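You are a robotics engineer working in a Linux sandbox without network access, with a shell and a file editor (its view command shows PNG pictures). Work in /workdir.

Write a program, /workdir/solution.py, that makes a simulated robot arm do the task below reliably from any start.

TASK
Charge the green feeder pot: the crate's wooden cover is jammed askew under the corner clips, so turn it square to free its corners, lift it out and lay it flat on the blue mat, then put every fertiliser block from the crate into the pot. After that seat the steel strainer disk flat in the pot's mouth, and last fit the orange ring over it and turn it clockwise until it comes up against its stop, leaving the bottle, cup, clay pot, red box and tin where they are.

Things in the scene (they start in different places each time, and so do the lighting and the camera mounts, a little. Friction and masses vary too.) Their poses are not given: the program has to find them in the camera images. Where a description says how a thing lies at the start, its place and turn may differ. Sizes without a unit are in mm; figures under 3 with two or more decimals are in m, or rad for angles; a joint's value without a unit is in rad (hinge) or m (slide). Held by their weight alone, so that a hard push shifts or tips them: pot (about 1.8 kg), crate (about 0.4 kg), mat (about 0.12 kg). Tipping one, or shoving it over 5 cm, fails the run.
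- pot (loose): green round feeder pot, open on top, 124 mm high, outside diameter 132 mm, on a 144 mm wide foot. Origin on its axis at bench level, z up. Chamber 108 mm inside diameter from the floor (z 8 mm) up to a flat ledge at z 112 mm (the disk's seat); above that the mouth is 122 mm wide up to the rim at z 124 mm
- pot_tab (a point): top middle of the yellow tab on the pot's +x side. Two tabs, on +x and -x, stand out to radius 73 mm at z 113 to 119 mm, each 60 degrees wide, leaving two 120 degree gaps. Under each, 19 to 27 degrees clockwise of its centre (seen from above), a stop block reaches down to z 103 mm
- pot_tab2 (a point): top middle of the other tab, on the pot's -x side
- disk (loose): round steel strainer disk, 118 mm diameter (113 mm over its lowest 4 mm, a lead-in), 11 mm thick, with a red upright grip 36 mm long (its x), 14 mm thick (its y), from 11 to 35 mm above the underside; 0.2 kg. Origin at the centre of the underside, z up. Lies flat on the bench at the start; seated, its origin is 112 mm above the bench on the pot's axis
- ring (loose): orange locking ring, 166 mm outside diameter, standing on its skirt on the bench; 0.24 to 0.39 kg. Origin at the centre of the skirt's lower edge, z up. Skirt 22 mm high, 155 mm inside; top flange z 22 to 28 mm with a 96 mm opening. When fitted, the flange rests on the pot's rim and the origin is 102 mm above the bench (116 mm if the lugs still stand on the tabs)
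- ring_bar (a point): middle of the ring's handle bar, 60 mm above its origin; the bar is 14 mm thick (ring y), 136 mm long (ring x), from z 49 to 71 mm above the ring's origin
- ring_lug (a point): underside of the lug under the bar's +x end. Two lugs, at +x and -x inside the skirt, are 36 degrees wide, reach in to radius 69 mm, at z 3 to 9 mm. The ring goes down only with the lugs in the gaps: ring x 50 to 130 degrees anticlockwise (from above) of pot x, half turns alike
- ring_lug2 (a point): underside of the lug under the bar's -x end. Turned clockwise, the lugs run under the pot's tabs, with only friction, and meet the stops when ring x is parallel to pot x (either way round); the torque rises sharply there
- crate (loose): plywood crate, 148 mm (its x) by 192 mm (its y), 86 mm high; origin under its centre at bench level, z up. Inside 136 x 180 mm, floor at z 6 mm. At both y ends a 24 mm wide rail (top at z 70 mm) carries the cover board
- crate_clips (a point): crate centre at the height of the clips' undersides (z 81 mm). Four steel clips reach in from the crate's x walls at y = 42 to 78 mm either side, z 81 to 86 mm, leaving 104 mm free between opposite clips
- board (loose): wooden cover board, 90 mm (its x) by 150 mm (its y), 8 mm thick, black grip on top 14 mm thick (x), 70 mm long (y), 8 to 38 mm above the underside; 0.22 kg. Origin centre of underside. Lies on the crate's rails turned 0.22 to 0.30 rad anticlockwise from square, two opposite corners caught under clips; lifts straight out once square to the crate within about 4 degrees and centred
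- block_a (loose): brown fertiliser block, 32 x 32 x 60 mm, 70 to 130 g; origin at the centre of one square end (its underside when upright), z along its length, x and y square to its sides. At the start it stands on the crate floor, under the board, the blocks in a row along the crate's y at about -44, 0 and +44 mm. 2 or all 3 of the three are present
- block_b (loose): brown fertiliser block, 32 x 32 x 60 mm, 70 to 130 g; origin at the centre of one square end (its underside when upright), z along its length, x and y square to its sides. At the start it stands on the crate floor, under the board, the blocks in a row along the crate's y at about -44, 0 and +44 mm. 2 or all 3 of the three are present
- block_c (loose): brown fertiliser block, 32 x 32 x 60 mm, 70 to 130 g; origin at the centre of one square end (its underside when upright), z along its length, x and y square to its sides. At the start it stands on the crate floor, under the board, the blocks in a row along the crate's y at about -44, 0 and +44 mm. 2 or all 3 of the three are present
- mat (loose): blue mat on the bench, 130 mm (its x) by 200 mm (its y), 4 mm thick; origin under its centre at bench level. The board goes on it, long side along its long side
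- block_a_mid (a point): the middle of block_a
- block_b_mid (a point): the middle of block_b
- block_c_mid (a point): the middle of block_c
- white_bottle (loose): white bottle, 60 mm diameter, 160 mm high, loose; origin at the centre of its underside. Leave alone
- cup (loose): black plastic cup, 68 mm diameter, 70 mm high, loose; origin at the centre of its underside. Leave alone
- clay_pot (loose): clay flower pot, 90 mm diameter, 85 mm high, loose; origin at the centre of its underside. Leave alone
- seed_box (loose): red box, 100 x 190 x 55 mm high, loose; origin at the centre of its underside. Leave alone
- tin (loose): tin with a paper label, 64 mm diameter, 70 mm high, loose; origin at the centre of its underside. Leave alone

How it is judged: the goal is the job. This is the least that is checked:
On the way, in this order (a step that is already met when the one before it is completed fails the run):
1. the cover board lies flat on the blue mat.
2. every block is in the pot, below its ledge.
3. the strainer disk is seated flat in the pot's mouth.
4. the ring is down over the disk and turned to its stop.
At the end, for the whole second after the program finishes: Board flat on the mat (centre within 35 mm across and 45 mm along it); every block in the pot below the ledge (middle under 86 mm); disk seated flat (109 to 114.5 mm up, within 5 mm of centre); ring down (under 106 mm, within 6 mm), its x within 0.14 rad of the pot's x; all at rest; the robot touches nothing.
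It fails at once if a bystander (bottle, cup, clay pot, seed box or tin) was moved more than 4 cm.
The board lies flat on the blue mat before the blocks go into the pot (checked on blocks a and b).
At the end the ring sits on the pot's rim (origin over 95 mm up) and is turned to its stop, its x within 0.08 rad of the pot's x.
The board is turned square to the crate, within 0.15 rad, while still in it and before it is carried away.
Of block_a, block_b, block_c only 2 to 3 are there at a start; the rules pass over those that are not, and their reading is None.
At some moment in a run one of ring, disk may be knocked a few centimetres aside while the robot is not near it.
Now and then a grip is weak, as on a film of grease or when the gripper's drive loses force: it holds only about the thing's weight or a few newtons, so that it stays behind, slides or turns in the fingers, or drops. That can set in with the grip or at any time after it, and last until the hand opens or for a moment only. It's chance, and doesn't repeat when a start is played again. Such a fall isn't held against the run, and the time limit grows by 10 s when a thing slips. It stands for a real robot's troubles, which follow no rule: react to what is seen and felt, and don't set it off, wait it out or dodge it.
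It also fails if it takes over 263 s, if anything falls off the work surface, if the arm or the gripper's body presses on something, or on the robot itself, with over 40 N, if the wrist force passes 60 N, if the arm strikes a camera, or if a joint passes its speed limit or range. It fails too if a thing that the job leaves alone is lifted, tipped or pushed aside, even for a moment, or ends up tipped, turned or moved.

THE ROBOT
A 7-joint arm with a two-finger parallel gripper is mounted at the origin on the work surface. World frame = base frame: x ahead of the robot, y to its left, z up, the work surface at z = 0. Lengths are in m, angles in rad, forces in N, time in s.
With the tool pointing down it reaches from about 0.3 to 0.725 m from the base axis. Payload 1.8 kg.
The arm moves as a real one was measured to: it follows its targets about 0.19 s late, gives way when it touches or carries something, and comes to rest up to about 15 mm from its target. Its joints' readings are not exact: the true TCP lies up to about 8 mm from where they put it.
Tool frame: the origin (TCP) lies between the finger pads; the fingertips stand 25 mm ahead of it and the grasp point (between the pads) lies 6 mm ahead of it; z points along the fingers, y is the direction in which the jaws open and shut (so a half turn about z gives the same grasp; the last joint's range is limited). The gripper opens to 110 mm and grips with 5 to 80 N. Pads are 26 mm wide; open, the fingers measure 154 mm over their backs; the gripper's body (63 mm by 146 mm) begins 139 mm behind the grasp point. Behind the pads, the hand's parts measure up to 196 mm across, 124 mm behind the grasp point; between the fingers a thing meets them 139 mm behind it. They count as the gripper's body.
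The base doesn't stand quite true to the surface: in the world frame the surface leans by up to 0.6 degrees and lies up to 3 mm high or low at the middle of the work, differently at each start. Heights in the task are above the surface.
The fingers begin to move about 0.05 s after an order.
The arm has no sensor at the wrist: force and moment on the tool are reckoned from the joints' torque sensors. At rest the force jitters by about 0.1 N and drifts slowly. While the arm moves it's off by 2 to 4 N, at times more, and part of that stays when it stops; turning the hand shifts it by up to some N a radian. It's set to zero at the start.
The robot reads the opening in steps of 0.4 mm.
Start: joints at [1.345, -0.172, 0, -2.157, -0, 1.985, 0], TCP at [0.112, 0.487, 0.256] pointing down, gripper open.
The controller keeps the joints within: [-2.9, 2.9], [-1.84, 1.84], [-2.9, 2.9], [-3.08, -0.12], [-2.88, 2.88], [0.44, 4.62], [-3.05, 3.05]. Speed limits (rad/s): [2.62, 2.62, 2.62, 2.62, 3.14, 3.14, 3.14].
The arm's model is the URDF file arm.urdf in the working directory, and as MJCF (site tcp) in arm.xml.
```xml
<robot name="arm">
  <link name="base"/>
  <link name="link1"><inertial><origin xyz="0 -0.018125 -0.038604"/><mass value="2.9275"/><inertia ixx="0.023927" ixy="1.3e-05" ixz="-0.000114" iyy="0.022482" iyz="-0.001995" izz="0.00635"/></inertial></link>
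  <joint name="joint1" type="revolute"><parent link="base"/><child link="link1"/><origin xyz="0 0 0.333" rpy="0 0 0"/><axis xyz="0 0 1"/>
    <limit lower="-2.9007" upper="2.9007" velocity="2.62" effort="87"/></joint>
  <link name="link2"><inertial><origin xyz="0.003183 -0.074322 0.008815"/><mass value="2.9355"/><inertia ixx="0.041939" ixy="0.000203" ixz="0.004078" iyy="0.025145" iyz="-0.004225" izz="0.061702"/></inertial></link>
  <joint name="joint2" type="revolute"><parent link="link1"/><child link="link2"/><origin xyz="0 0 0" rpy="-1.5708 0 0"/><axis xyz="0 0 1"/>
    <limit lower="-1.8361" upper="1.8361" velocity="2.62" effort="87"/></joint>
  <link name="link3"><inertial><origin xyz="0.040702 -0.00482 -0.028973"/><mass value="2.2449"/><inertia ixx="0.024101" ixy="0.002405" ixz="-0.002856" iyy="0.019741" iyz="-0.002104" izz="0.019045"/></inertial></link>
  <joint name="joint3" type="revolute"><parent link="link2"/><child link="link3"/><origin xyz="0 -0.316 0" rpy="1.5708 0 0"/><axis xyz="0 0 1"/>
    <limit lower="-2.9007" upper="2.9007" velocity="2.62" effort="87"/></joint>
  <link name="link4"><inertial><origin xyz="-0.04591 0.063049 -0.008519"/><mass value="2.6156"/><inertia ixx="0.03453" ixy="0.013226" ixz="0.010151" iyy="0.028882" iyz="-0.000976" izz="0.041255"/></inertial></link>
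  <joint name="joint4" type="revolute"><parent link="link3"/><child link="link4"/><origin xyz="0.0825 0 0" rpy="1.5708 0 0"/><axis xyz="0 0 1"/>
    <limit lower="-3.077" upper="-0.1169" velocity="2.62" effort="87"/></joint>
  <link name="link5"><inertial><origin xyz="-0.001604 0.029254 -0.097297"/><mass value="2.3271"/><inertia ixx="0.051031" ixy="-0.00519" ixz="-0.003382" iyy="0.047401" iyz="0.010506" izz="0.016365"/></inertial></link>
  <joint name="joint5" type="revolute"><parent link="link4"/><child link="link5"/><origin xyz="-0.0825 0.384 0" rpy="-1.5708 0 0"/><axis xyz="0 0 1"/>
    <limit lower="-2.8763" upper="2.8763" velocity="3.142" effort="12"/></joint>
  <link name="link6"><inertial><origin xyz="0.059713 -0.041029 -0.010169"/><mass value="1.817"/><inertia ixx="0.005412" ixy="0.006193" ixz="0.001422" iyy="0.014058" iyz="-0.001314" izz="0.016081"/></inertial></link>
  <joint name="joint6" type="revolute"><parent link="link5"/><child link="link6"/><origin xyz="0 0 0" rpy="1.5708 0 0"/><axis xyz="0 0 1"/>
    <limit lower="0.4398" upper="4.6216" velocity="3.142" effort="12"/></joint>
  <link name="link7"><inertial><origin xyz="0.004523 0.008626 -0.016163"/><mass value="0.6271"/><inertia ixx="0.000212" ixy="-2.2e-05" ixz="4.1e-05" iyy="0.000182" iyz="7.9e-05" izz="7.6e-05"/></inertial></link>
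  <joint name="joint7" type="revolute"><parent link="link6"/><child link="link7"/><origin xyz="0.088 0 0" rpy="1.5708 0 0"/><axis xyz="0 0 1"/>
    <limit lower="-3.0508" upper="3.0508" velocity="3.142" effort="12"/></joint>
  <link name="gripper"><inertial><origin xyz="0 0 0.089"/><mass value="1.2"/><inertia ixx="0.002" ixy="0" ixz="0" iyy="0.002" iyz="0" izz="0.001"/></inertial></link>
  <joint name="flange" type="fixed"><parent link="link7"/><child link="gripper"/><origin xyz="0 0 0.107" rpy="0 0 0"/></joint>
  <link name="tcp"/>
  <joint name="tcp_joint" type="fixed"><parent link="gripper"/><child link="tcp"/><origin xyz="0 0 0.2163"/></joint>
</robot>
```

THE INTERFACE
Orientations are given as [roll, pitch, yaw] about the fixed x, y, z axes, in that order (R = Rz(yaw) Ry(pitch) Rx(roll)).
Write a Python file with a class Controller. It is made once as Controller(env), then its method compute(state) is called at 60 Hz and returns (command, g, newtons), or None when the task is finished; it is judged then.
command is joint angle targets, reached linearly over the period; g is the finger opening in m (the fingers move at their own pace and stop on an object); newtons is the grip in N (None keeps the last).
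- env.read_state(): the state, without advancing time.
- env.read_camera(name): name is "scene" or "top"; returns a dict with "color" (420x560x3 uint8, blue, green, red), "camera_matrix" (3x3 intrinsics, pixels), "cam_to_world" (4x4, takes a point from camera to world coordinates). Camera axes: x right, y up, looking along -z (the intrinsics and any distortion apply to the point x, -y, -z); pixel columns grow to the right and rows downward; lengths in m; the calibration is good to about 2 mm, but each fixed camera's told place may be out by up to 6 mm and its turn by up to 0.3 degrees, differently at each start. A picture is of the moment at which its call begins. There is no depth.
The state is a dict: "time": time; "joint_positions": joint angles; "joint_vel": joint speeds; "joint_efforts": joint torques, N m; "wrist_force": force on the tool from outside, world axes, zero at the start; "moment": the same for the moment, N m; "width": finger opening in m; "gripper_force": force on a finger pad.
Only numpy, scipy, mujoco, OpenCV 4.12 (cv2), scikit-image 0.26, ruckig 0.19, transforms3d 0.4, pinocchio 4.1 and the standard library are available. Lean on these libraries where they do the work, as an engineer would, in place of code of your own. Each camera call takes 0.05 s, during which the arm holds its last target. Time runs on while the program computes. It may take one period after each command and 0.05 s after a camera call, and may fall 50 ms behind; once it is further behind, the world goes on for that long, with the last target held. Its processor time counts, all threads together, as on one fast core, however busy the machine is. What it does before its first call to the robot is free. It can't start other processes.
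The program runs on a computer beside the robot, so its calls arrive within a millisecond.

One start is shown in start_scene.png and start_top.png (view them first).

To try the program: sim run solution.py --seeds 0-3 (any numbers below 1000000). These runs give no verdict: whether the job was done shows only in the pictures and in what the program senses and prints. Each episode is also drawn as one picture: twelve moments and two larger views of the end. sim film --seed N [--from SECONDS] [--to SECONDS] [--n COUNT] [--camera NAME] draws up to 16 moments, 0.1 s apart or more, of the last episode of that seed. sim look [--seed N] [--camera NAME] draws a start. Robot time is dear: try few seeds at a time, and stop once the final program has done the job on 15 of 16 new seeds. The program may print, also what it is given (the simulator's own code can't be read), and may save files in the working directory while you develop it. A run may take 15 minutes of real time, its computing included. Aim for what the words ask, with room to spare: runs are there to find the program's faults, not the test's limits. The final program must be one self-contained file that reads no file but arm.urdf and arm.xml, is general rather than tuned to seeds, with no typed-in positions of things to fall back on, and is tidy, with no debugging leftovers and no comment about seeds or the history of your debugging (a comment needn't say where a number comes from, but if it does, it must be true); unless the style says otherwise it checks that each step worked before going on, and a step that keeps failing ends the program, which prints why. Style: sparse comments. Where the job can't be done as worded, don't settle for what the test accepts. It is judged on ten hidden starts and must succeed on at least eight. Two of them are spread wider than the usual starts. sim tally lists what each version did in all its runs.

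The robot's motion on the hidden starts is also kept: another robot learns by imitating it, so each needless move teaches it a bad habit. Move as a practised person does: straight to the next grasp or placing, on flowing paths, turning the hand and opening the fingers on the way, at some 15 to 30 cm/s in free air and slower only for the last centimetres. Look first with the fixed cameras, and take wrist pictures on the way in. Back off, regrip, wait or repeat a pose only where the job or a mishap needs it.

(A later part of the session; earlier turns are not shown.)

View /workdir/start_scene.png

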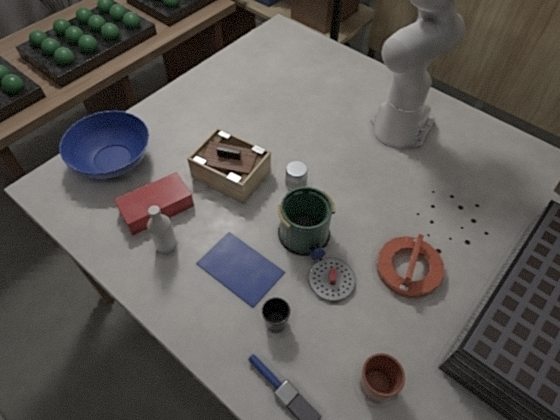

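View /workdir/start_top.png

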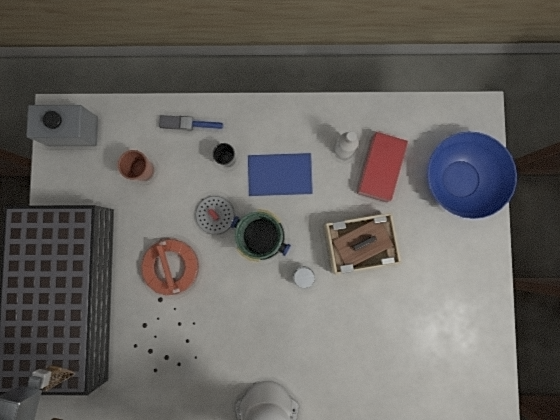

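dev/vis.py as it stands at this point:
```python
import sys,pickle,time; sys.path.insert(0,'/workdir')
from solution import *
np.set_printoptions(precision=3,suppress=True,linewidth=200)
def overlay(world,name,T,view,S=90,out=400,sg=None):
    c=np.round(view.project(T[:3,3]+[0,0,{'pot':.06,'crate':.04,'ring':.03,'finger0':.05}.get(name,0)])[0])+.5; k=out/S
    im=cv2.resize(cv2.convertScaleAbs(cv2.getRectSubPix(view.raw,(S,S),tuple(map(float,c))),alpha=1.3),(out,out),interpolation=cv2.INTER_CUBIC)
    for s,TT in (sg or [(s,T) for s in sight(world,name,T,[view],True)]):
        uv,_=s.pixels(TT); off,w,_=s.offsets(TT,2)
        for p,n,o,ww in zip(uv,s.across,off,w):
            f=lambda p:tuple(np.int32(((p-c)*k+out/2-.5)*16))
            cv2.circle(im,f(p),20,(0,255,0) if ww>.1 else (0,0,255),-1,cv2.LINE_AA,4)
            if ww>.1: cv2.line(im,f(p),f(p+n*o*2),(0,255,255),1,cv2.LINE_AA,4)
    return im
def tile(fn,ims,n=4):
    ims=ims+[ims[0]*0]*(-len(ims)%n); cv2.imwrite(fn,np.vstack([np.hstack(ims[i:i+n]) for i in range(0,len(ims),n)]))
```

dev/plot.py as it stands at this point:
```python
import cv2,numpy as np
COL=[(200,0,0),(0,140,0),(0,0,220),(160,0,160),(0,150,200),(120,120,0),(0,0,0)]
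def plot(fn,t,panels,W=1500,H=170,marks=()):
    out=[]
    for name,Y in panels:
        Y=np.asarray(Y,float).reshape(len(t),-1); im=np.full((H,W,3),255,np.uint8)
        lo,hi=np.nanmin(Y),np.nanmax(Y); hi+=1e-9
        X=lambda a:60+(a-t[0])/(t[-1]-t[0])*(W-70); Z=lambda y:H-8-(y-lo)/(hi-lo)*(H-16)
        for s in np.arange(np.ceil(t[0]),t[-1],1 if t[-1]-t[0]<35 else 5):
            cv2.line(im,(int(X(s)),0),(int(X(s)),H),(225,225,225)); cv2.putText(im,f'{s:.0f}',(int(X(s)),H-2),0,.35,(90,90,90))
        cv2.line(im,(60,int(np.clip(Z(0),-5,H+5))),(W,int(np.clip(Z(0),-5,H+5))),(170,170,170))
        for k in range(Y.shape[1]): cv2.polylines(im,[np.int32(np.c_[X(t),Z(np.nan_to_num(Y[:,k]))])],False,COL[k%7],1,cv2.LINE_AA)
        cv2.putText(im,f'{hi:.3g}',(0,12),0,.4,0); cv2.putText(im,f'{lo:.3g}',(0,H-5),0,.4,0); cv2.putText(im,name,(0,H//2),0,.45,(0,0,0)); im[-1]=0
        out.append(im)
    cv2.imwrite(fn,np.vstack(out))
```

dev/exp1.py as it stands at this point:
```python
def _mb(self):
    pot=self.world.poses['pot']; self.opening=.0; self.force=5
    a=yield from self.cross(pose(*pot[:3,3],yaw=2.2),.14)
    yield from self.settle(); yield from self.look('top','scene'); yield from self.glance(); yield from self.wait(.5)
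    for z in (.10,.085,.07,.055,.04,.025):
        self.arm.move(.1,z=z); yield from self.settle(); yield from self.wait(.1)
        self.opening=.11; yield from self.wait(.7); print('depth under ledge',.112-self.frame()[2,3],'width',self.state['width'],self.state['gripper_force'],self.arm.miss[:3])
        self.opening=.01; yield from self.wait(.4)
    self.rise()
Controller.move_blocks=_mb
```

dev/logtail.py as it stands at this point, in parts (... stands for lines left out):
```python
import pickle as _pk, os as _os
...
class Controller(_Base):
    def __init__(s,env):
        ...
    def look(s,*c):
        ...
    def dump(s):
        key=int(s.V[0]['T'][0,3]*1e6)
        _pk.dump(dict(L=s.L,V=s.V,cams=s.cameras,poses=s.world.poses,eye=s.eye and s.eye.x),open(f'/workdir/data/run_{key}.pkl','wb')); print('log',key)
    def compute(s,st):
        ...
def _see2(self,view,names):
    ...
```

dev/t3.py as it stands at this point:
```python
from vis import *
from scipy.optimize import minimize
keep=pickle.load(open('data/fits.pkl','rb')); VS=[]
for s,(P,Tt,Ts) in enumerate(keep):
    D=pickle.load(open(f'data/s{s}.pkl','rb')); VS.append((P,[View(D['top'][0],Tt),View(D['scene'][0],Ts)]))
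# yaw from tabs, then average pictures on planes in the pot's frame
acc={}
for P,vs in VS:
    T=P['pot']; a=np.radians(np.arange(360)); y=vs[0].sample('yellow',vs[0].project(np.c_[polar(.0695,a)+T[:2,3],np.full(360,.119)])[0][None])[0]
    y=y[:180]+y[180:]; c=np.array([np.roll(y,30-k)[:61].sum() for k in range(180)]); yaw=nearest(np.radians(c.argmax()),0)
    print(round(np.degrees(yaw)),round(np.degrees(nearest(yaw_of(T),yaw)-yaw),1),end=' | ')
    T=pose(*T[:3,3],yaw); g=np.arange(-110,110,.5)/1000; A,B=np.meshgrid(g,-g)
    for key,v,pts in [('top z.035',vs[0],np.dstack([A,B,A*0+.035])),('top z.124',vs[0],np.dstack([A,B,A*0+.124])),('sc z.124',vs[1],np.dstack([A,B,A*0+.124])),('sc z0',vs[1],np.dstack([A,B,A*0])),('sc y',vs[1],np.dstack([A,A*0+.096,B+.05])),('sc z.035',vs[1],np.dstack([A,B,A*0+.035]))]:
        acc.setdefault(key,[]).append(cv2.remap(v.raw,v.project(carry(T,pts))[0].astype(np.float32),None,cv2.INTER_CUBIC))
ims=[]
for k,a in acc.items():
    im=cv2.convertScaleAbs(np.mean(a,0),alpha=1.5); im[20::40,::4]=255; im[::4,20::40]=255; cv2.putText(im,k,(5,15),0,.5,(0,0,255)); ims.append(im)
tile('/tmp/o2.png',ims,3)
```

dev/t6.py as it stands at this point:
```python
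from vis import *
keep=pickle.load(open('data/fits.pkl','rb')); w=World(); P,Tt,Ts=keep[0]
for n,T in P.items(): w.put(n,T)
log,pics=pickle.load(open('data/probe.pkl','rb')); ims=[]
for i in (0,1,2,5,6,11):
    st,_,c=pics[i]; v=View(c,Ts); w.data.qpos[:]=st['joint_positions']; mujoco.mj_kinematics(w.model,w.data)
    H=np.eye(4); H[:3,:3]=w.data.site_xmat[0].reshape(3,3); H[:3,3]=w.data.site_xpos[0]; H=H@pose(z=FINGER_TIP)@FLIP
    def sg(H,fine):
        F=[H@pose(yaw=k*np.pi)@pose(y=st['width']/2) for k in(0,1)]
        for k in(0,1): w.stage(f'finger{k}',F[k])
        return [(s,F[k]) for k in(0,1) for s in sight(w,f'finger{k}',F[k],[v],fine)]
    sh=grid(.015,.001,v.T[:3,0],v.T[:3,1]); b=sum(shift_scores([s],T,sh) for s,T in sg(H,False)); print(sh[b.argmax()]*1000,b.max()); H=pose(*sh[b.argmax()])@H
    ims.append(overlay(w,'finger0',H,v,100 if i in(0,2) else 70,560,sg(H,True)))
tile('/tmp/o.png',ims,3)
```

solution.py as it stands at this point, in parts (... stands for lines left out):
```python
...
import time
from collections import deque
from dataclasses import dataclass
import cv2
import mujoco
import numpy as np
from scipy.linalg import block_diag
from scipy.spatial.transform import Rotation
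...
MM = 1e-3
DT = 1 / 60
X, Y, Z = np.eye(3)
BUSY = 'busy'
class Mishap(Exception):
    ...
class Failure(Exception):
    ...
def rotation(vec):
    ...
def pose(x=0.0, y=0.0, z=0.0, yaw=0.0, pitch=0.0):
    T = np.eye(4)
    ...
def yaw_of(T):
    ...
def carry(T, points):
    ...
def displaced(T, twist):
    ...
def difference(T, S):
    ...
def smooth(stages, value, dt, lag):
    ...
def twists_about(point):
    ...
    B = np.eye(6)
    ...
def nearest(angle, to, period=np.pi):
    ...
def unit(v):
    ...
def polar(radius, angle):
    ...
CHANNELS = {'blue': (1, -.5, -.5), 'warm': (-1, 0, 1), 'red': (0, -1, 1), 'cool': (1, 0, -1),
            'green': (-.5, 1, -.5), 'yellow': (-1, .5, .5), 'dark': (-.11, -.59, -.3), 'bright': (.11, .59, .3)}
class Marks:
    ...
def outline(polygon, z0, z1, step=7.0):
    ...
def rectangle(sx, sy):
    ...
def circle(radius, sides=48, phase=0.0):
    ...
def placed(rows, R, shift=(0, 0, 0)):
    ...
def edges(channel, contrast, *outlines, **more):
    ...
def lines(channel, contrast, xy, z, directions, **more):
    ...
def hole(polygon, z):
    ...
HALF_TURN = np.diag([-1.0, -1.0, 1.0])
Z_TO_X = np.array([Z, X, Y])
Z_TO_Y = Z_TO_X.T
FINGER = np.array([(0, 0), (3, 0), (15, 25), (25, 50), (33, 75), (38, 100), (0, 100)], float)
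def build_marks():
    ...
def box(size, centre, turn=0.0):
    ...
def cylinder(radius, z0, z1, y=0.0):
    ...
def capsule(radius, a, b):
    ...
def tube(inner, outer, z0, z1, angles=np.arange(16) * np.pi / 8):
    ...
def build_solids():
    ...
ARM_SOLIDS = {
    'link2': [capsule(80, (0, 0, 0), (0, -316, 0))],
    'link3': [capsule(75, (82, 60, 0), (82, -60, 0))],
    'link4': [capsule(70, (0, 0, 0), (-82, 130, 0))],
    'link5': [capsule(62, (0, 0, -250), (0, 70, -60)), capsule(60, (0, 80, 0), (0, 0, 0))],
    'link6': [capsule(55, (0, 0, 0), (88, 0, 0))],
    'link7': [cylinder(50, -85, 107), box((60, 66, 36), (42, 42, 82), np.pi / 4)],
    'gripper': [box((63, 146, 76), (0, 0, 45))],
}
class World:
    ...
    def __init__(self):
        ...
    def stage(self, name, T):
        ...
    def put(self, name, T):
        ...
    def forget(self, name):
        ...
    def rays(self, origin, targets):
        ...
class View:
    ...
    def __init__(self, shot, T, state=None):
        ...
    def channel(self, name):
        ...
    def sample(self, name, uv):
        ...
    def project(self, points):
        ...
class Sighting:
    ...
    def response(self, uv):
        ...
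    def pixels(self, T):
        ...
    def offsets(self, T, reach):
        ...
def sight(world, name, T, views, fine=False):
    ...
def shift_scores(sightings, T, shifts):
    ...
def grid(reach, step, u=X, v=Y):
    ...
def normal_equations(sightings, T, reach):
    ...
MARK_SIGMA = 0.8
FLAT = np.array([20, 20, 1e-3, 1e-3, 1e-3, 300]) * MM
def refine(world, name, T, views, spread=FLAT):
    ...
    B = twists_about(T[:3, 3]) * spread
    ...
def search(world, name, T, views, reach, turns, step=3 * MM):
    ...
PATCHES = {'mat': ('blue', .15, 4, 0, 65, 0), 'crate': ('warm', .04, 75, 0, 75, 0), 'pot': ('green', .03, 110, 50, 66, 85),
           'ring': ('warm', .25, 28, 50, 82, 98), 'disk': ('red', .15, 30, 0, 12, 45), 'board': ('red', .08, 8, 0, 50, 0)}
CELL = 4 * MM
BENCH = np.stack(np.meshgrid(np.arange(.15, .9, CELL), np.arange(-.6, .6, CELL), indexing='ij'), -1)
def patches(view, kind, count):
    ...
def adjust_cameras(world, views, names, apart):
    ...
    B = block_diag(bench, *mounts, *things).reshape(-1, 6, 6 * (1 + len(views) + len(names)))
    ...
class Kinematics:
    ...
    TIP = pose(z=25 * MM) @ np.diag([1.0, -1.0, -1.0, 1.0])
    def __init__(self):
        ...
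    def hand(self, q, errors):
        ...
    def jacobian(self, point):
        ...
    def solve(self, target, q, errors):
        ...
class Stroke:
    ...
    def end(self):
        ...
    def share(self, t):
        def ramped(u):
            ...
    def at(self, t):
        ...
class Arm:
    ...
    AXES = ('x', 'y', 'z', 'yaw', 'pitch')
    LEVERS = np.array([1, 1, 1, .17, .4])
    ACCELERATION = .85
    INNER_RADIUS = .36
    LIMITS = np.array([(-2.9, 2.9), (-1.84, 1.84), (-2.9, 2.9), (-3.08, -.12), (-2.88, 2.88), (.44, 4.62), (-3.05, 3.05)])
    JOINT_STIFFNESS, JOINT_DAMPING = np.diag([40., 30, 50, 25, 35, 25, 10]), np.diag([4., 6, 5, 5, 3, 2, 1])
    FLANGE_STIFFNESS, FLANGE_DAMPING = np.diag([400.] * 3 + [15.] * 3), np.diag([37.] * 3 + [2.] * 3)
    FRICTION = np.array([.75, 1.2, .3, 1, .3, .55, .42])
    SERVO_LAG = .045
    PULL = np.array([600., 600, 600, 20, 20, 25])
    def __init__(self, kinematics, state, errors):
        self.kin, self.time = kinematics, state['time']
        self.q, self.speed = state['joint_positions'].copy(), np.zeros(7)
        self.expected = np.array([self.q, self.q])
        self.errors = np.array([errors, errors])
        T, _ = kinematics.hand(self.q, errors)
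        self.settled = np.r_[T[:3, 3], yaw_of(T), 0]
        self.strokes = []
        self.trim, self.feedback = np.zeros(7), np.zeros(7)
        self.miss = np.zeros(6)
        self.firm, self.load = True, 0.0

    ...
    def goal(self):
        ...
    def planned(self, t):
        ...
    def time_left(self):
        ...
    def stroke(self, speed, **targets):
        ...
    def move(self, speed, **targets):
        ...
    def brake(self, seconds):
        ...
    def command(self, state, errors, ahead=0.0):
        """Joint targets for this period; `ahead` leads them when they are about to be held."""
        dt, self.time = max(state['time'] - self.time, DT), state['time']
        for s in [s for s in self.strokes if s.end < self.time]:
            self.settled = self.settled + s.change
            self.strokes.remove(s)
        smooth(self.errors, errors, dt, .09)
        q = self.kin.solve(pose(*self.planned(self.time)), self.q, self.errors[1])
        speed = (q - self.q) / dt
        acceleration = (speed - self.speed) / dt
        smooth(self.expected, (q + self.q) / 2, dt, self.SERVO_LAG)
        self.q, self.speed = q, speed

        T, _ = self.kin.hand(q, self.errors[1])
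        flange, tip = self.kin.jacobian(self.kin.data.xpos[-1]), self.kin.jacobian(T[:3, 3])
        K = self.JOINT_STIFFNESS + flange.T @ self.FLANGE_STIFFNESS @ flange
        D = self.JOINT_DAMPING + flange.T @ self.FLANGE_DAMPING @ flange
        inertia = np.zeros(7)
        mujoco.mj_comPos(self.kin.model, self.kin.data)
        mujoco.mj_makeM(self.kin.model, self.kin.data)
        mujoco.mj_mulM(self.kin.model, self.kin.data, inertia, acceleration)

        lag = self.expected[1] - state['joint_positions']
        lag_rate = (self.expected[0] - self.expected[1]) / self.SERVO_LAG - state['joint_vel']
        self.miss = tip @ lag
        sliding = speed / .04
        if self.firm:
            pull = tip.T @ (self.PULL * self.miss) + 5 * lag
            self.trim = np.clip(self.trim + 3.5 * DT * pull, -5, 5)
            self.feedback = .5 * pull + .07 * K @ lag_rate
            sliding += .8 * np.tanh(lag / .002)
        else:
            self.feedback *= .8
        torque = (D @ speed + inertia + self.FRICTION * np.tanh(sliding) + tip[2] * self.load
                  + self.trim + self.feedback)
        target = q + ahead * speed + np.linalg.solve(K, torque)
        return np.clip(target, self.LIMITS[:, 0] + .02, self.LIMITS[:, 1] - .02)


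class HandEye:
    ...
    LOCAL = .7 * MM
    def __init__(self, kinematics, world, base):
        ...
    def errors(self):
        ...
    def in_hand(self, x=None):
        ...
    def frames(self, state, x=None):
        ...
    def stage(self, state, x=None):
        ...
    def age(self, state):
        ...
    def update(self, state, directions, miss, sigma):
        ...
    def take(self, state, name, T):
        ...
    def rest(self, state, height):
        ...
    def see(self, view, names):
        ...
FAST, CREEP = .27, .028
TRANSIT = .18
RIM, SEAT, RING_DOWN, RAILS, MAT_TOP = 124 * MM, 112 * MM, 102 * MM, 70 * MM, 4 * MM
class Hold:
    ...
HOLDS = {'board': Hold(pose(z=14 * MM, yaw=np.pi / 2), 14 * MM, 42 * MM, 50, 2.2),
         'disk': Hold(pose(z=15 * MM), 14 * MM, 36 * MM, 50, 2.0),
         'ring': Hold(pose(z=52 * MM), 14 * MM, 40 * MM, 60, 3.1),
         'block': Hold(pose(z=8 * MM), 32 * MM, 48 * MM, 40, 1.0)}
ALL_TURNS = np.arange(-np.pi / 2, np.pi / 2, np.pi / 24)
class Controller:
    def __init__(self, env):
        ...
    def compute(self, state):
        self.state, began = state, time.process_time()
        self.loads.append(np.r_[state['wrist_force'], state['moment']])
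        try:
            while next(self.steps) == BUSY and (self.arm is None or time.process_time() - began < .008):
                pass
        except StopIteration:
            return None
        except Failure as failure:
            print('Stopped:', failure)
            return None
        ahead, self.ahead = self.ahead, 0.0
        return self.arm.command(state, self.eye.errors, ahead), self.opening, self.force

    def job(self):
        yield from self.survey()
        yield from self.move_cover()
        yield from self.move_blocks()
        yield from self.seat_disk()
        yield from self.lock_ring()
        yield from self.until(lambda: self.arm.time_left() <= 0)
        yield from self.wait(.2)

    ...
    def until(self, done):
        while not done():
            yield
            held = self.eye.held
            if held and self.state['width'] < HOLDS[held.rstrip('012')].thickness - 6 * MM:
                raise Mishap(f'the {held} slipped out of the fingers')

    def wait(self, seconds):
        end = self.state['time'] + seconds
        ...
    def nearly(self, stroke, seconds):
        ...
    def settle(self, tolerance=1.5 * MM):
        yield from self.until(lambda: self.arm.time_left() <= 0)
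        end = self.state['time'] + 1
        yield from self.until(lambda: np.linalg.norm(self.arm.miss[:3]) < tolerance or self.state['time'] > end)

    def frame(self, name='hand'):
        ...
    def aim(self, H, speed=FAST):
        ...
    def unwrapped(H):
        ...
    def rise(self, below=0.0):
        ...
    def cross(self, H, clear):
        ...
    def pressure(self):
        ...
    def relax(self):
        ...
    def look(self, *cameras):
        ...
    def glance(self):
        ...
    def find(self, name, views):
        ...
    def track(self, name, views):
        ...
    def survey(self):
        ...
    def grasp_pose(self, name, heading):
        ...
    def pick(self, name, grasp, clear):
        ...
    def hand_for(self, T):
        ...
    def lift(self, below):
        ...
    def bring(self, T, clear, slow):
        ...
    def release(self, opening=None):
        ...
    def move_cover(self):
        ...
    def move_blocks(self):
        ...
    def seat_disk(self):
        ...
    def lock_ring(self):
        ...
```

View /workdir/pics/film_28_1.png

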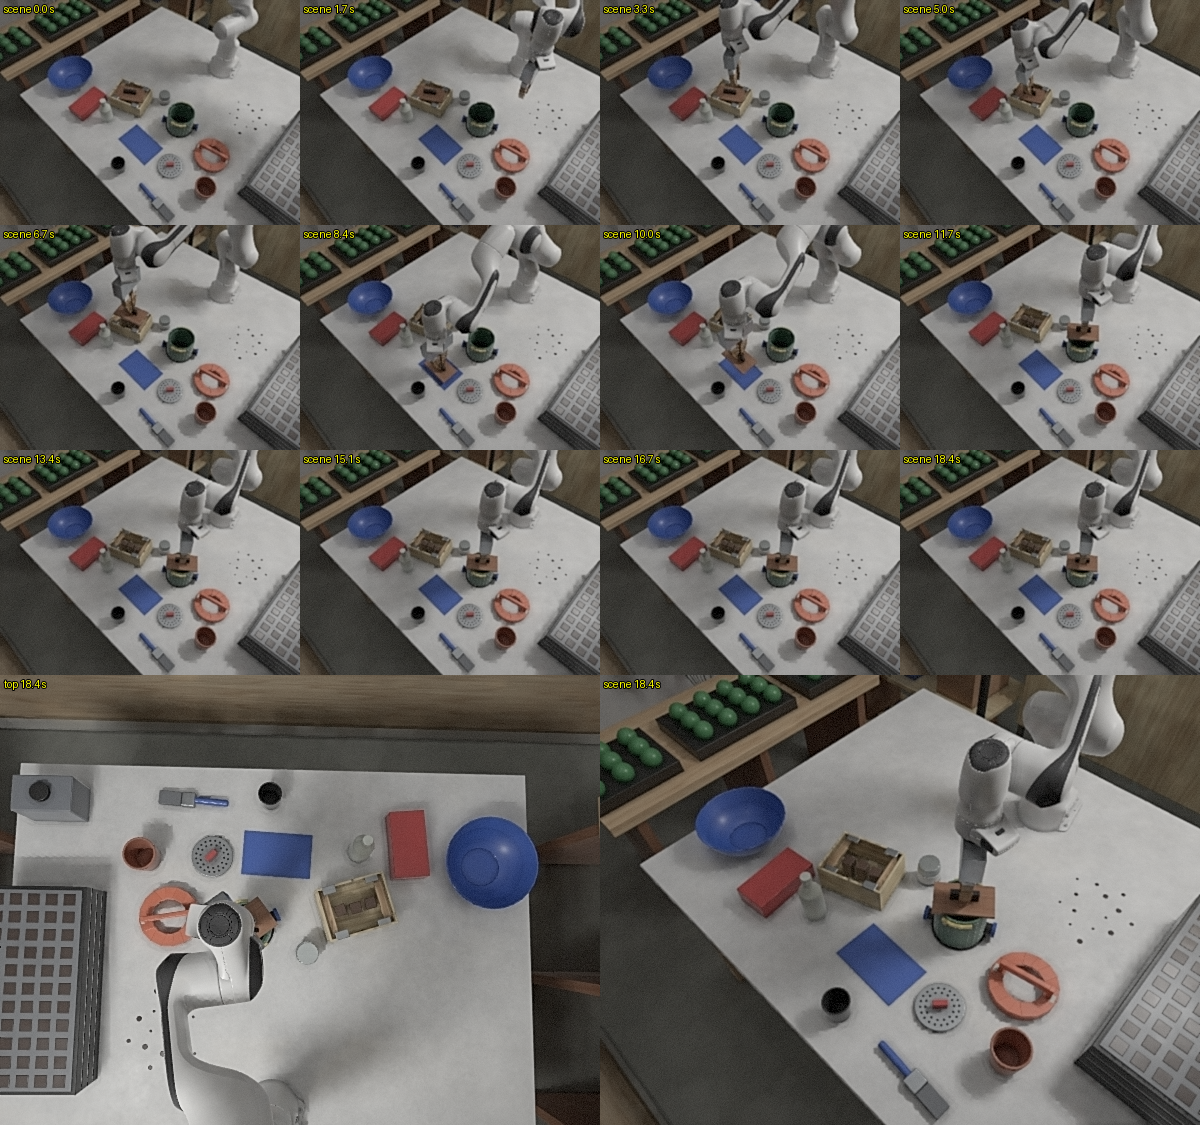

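```bash
cd /workdir; python - <<'E'
s=open('solution.py').read()
s=s.replace('''                raise Mishap(f'the {held} slipped out of the fingers')
''','''                raise Mishap(f'the {held} slipped out of the fingers')
            if np.linalg.norm(self.arm.miss[:3]) > 14 * MM:
                raise Mishap('something is in the way of the hand')
''')
open('solution.py','w').write(s)
t=open('dev/exp1.py').read()
t=t.replace("self.opening=.0; ","").replace("    yield from self.settle(); yield from self.look","    yield from self.wait(.4); self.opening=.02; yield from self.settle(); yield from self.look")
open('dev/exp1.py','w').write(t)
E
cat solution.py dev/exp1.py dev/logtail.py > dev/run.py; time sim run dev/run.py --seeds 2
```

```text
seed 2: stopped at 0.39 s: the program stopped with an error, or used up its computing time (0.39 s, 0.26 s of it while the program computed)
  peaks (forces smoothed over 0.04 s; joint_speed as a share of its limit): {'wrist_N': 0.07, 'joint_speed': 0.0}
  printed:
    Traceback (most recent call last):
      File "/workdir/dev/run.py", line 1114, in compute
        try: c=super().compute(st)
               ~~~~~~~~~~~~~~~^^^^
      File "/workdir/dev/run.py", line 815, in compute
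        while next(self.steps) == BUSY and (self.arm is None or time.process_time() - began < .008):
              ~~~~^^^^^^^^^^^^
      File "/workdir/dev/run.py", line 827, in job
        yield from self.move_cover()
      File "/workdir/dev/run.py", line 1035, in move_cover
        yield from self.pick('board', lambda: self.grasp_pose('board', heading), TRANSIT)
      File "/workdir/dev/run.py", line 977, in pick
        yield from self.nearly(across, lead)
      File "/workdir/dev/run.py", line 850, in nearly
        yield from self.until(lambda: self.state['time'] >= stroke.end - seconds)
      File "/workdir/dev/run.py", line 843, in until
        raise Mishap('something is in the way of the hand')
    program.Mishap: something is in the way of the hand
    [0.4] log 465858
1 run

real	0m6.779s
user	0m0.046s
sys	0m0.022s
```

```bash
cd /workdir; python - <<'E'
s=open('solution.py').read()
s=s.replace("self.kin, self.time = kinematics, state['time']","self.kin, self.stamp, self.time = kinematics, state['time'], 0.0")
s=s.replace("        dt, self.time = max(state['time'] - self.time, DT), state['time']\n","        dt = np.clip(state['time'] - self.stamp, DT, 4 * DT)\n        self.stamp, self.time = state['time'], self.time + dt\n")
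s=s.replace("self.arm.command(state, self.eye","self.arm.command(self.env.read_state(), self.eye")
s=s.replace("self.state['time']","self.arm.time")
open('solution.py','w').write(s)
E
cat solution.py dev/exp1.py dev/logtail.py > dev/run.py; time sim run dev/run.py --seeds 2
```

```text
seed 2: ran (43.95 s, 0.35 s of it while the program computed)
  peaks (forces smoothed over 0.04 s; joint_speed as a share of its limit): {'wrist_N': 8.53, 'joint_speed': 0.49}
  printed:
    [2.0]   see finger0 0.82 [-5.4  1.7  2.   1.3 -0.5  3.6]
    [2.7]   see finger0 0.85 [-0.8  0.1 -1.2  0.   0.9  0.7]
    [3.4]   see finger0 0.85 [0.7 0.1 0.  0.6 0.3 0.3]
    [4.1]   see finger0 0.8 [-0.4 -0.7  1.3 -1.  -1.1 -2.6]
    [5.3]   see finger0 0.56 [-0.4 -0.6  0.6 -1.1  0.1 -1. ]
    [5.3]   see board 0.65 [ 0.9 -0.2 -0.   0.1 -0.4  0.8]
    [7.1]   see finger0 0.65 [-0.2 -0.1  0.4 -0.4  0.2 -0.5]
    [7.1]   see board 0.8 [ 0.1 -0.2  0.   0.5 -0.9  1.9]
    [8.7]   see finger0 0.57 [-0.3 -0.3  0.3  0.3 -1.4 -0.4]
    [8.7]   see board 0.79 [ 0.1 -0.5  0.1  0.2  0.8 -0.6]
    [10.0]   see finger0 0.8 [ 0.3  0.5 -0.4 -0.   0.5  0.2]
    [10.0]   see board 0.8 [-0.2  0.2  0.  -0.1  1.1  0.9]
    [10.7] board 0.0049
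    [13.7]   see finger0 0.64 [-0.   0.3  0.   0.1 -0.  -0.1]
    [16.1] depth under ledge 0.0117 width 0.0856 5.7276 [-0.0004 -0.0003 -0.0003]
    [17.8] depth under ledge 0.0267 width 0.0714 5.0044 [-0.0005 -0.0001 -0.0003]
    [19.5] depth under ledge 0.0419 width 0.0583 4.9756 [-0.0003 -0.0001 -0.0001]
    [21.3] depth under ledge 0.0569 width 0.0482 4.8997 [-0.0002 -0.0001 -0.0001]
    [23.0] depth under ledge 0.0717 width 0.0359 4.8916 [-0.0002 -0.0001 -0.0003]
    [24.7] depth under ledge 0.0873 width 0.0277 5.0306 [-0.0002 -0.0001  0.0003]
    [26.2]   see finger0 0.72 [ 0.1  0.2 -0.1 -0.2 -0.1  0.2]
    [27.1]   see finger0 0.83 [-0.2 -0.1  0.7  0.6  0.3  0.7]
    [29.7]   see finger0 0.69 [-0.3 -0.3  0.2  0.  -0.1  0.2]
    [29.7]   see disk 0.92 [-0.1  0.3 -0.   0.8 -0.1  2.5]
    [30.4]   see finger0 0.56 [-0.2  0.2 -0.1 -0.3  0.   0.1]
    [30.4]   see disk 0.94 [ 0.3  0.3 -0.4  0.4  0.   1.8]
    [31.7] disk 0.1137
    [32.7]   see finger0 0.7 [ 0.1  0.2 -0.  -0.7  0.1  0.5]
    [33.5]   see finger0 0.63 [ 0.   0.5  0.3  0.2 -0.2  0.4]
    [35.8]   see finger0 0.0 [ 0.  -0.2  0.1  0.   0.   0. ]
    [35.9]   see ring 0.79 [-0.4  0.7  0.  -0.3  0.4 -0. ]
    [36.6]   see finger0 0.7 [ 0.3 -0.1 -0.3 -0.   0.2 -0. ]
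    [36.6]   see ring 0.74 [-0.2 -0.4  0.5 -1.8 -0.4  2.1]
    [38.4] ring 0.1027
    [41.3] stop -0.131 [ 0.9897  0.1935  0.5521  0.329  -0.2104  0.0275]
    [42.6] log 465858
seed 2 drawn, picture: /workdir/pics/film_30_2.png
1 run

real	2m42.403s
user	0m0.061s
sys	0m0.014s
```

```bash
cd /workdir; cat > dev/pl.py <<'E'
from vis import *; from plot import plot
R=pickle.load(open(f'data/run_{sys.argv[1]}.pkl','rb')); L=R['L']
if len(sys.argv)>2: L=[l for l in L if float(sys.argv[2])<=l['time']<=float(sys.argv[3])]
g=lambda k:np.array([l[k] for l in L]); t=g('time'); H=g('hand')
plot('/tmp/pl.png',t,[('z',H[:,2,3]),('vel',np.gradient(H[:,:3,3],t,axis=0)),('yaw',np.c_[np.unwrap([yaw_of(h) for h in H]),g('plan')[:,3]]),('miss',g('miss')[:,:3]*1000),('rmiss',g('miss')[:,3:]*1000),('F',g('wrist_force')),('Mz',g('moment')[:,2]),('w',np.c_[g('width'),g('gripper_force')/1000,g('firm')*.01]),('cpu',np.minimum(g('cpu'),.1))],H=150)
E
python dev/pl.py 465858
```

View /tmp/pl.png

View /workdir/pics/film_30_2.png

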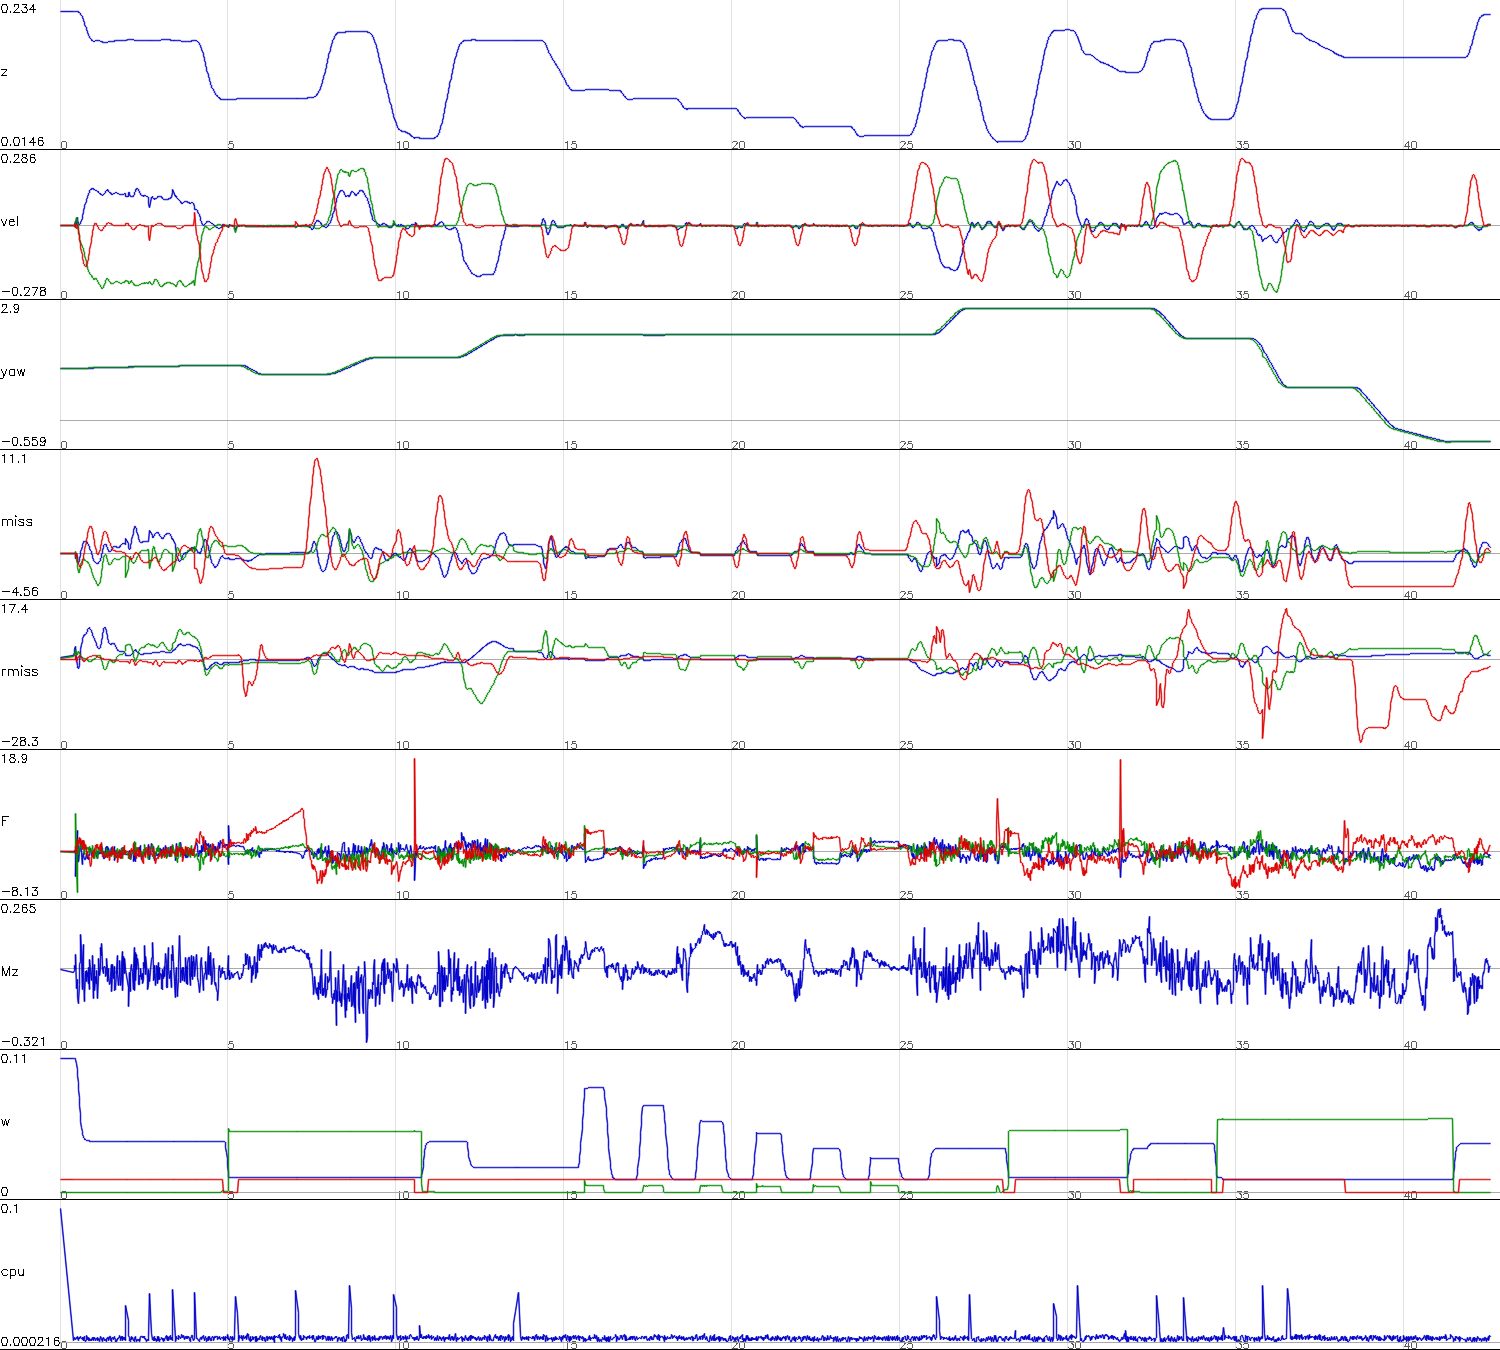

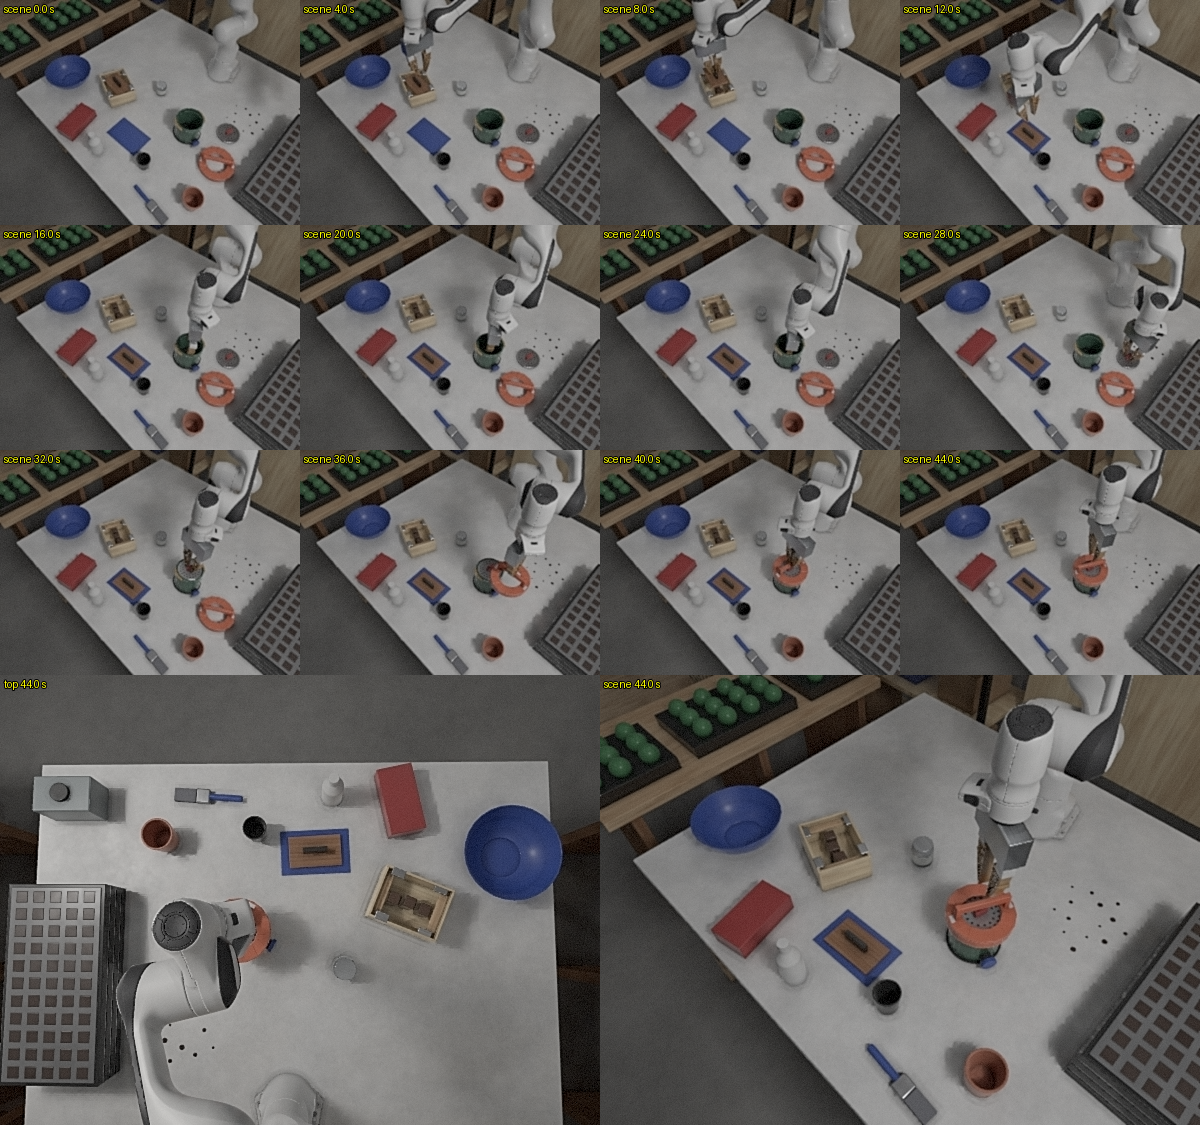

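```bash
cd /workdir; cat >> dev/vis.py <<'E'
def go(g):
    try:
        while True: next(g)
    except StopIteration as e: return e.value
def load(key):
    R=pickle.load(open(f'/workdir/data/run_{key}.pkl','rb'))
    for v in R['V']: v['view']=View(dict(color=v['raw'],camera_matrix=v['K']),R['cams'][v['cam']],v['state'])
    return R
def restore(w,v):
    for n in list(w.poses): w.forget(n)
    for n,T in v['poses'].items(): w.put(n,T)
    e=HandEye(KIN,w,np.zeros(6)); e.x,e.P,e.held,e.grip=[a.copy() if hasattr(a,'copy') else a for a in v['eye']]; e.place=e.frames(v['state'])['hand'][0][:3,3]; e.stage(v['state']); return e
KIN=Kinematics()
E
cat > dev/t7.py <<'E'
from vis import *
R=load(465858); w=World(); ims=[]
for v in R['V'][2:]:
    e=restore(w,v); V=v['view']
    if v['cam']=='top' or len(ims)==1 or v is R['V'][-3]:
        C=v['poses']['crate']; c=V.project(C[:3,3]+[0,0,.06])[0]; ims.append(cv2.resize(cv2.convertScaleAbs(cv2.getRectSubPix(V.raw,(80,80),tuple(map(float,np.round(c)+.5))),alpha=1.6),(560,560),interpolation=cv2.INTER_CUBIC))
tile('/tmp/o2.png',ims,3)
ims=[]
for v in R['V'][2:]:
    if v['cam']=='top': continue
    e=restore(w,v); V=v['view']; go(e.see(V,['finger0','finger1'])); F=e.stage(V.state)
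    ims.append(overlay(w,'finger0',F['hand'][0]@pose(z=.04),V,110,400,[(s,F[n][0]) for n in('finger0','finger1') for s in sight(w,n,F[n][0],[V],True)]))
tile('/tmp/o.png',ims[:16],4)
E
python dev/t7.py
```

View /tmp/o.png

View /tmp/o2.png

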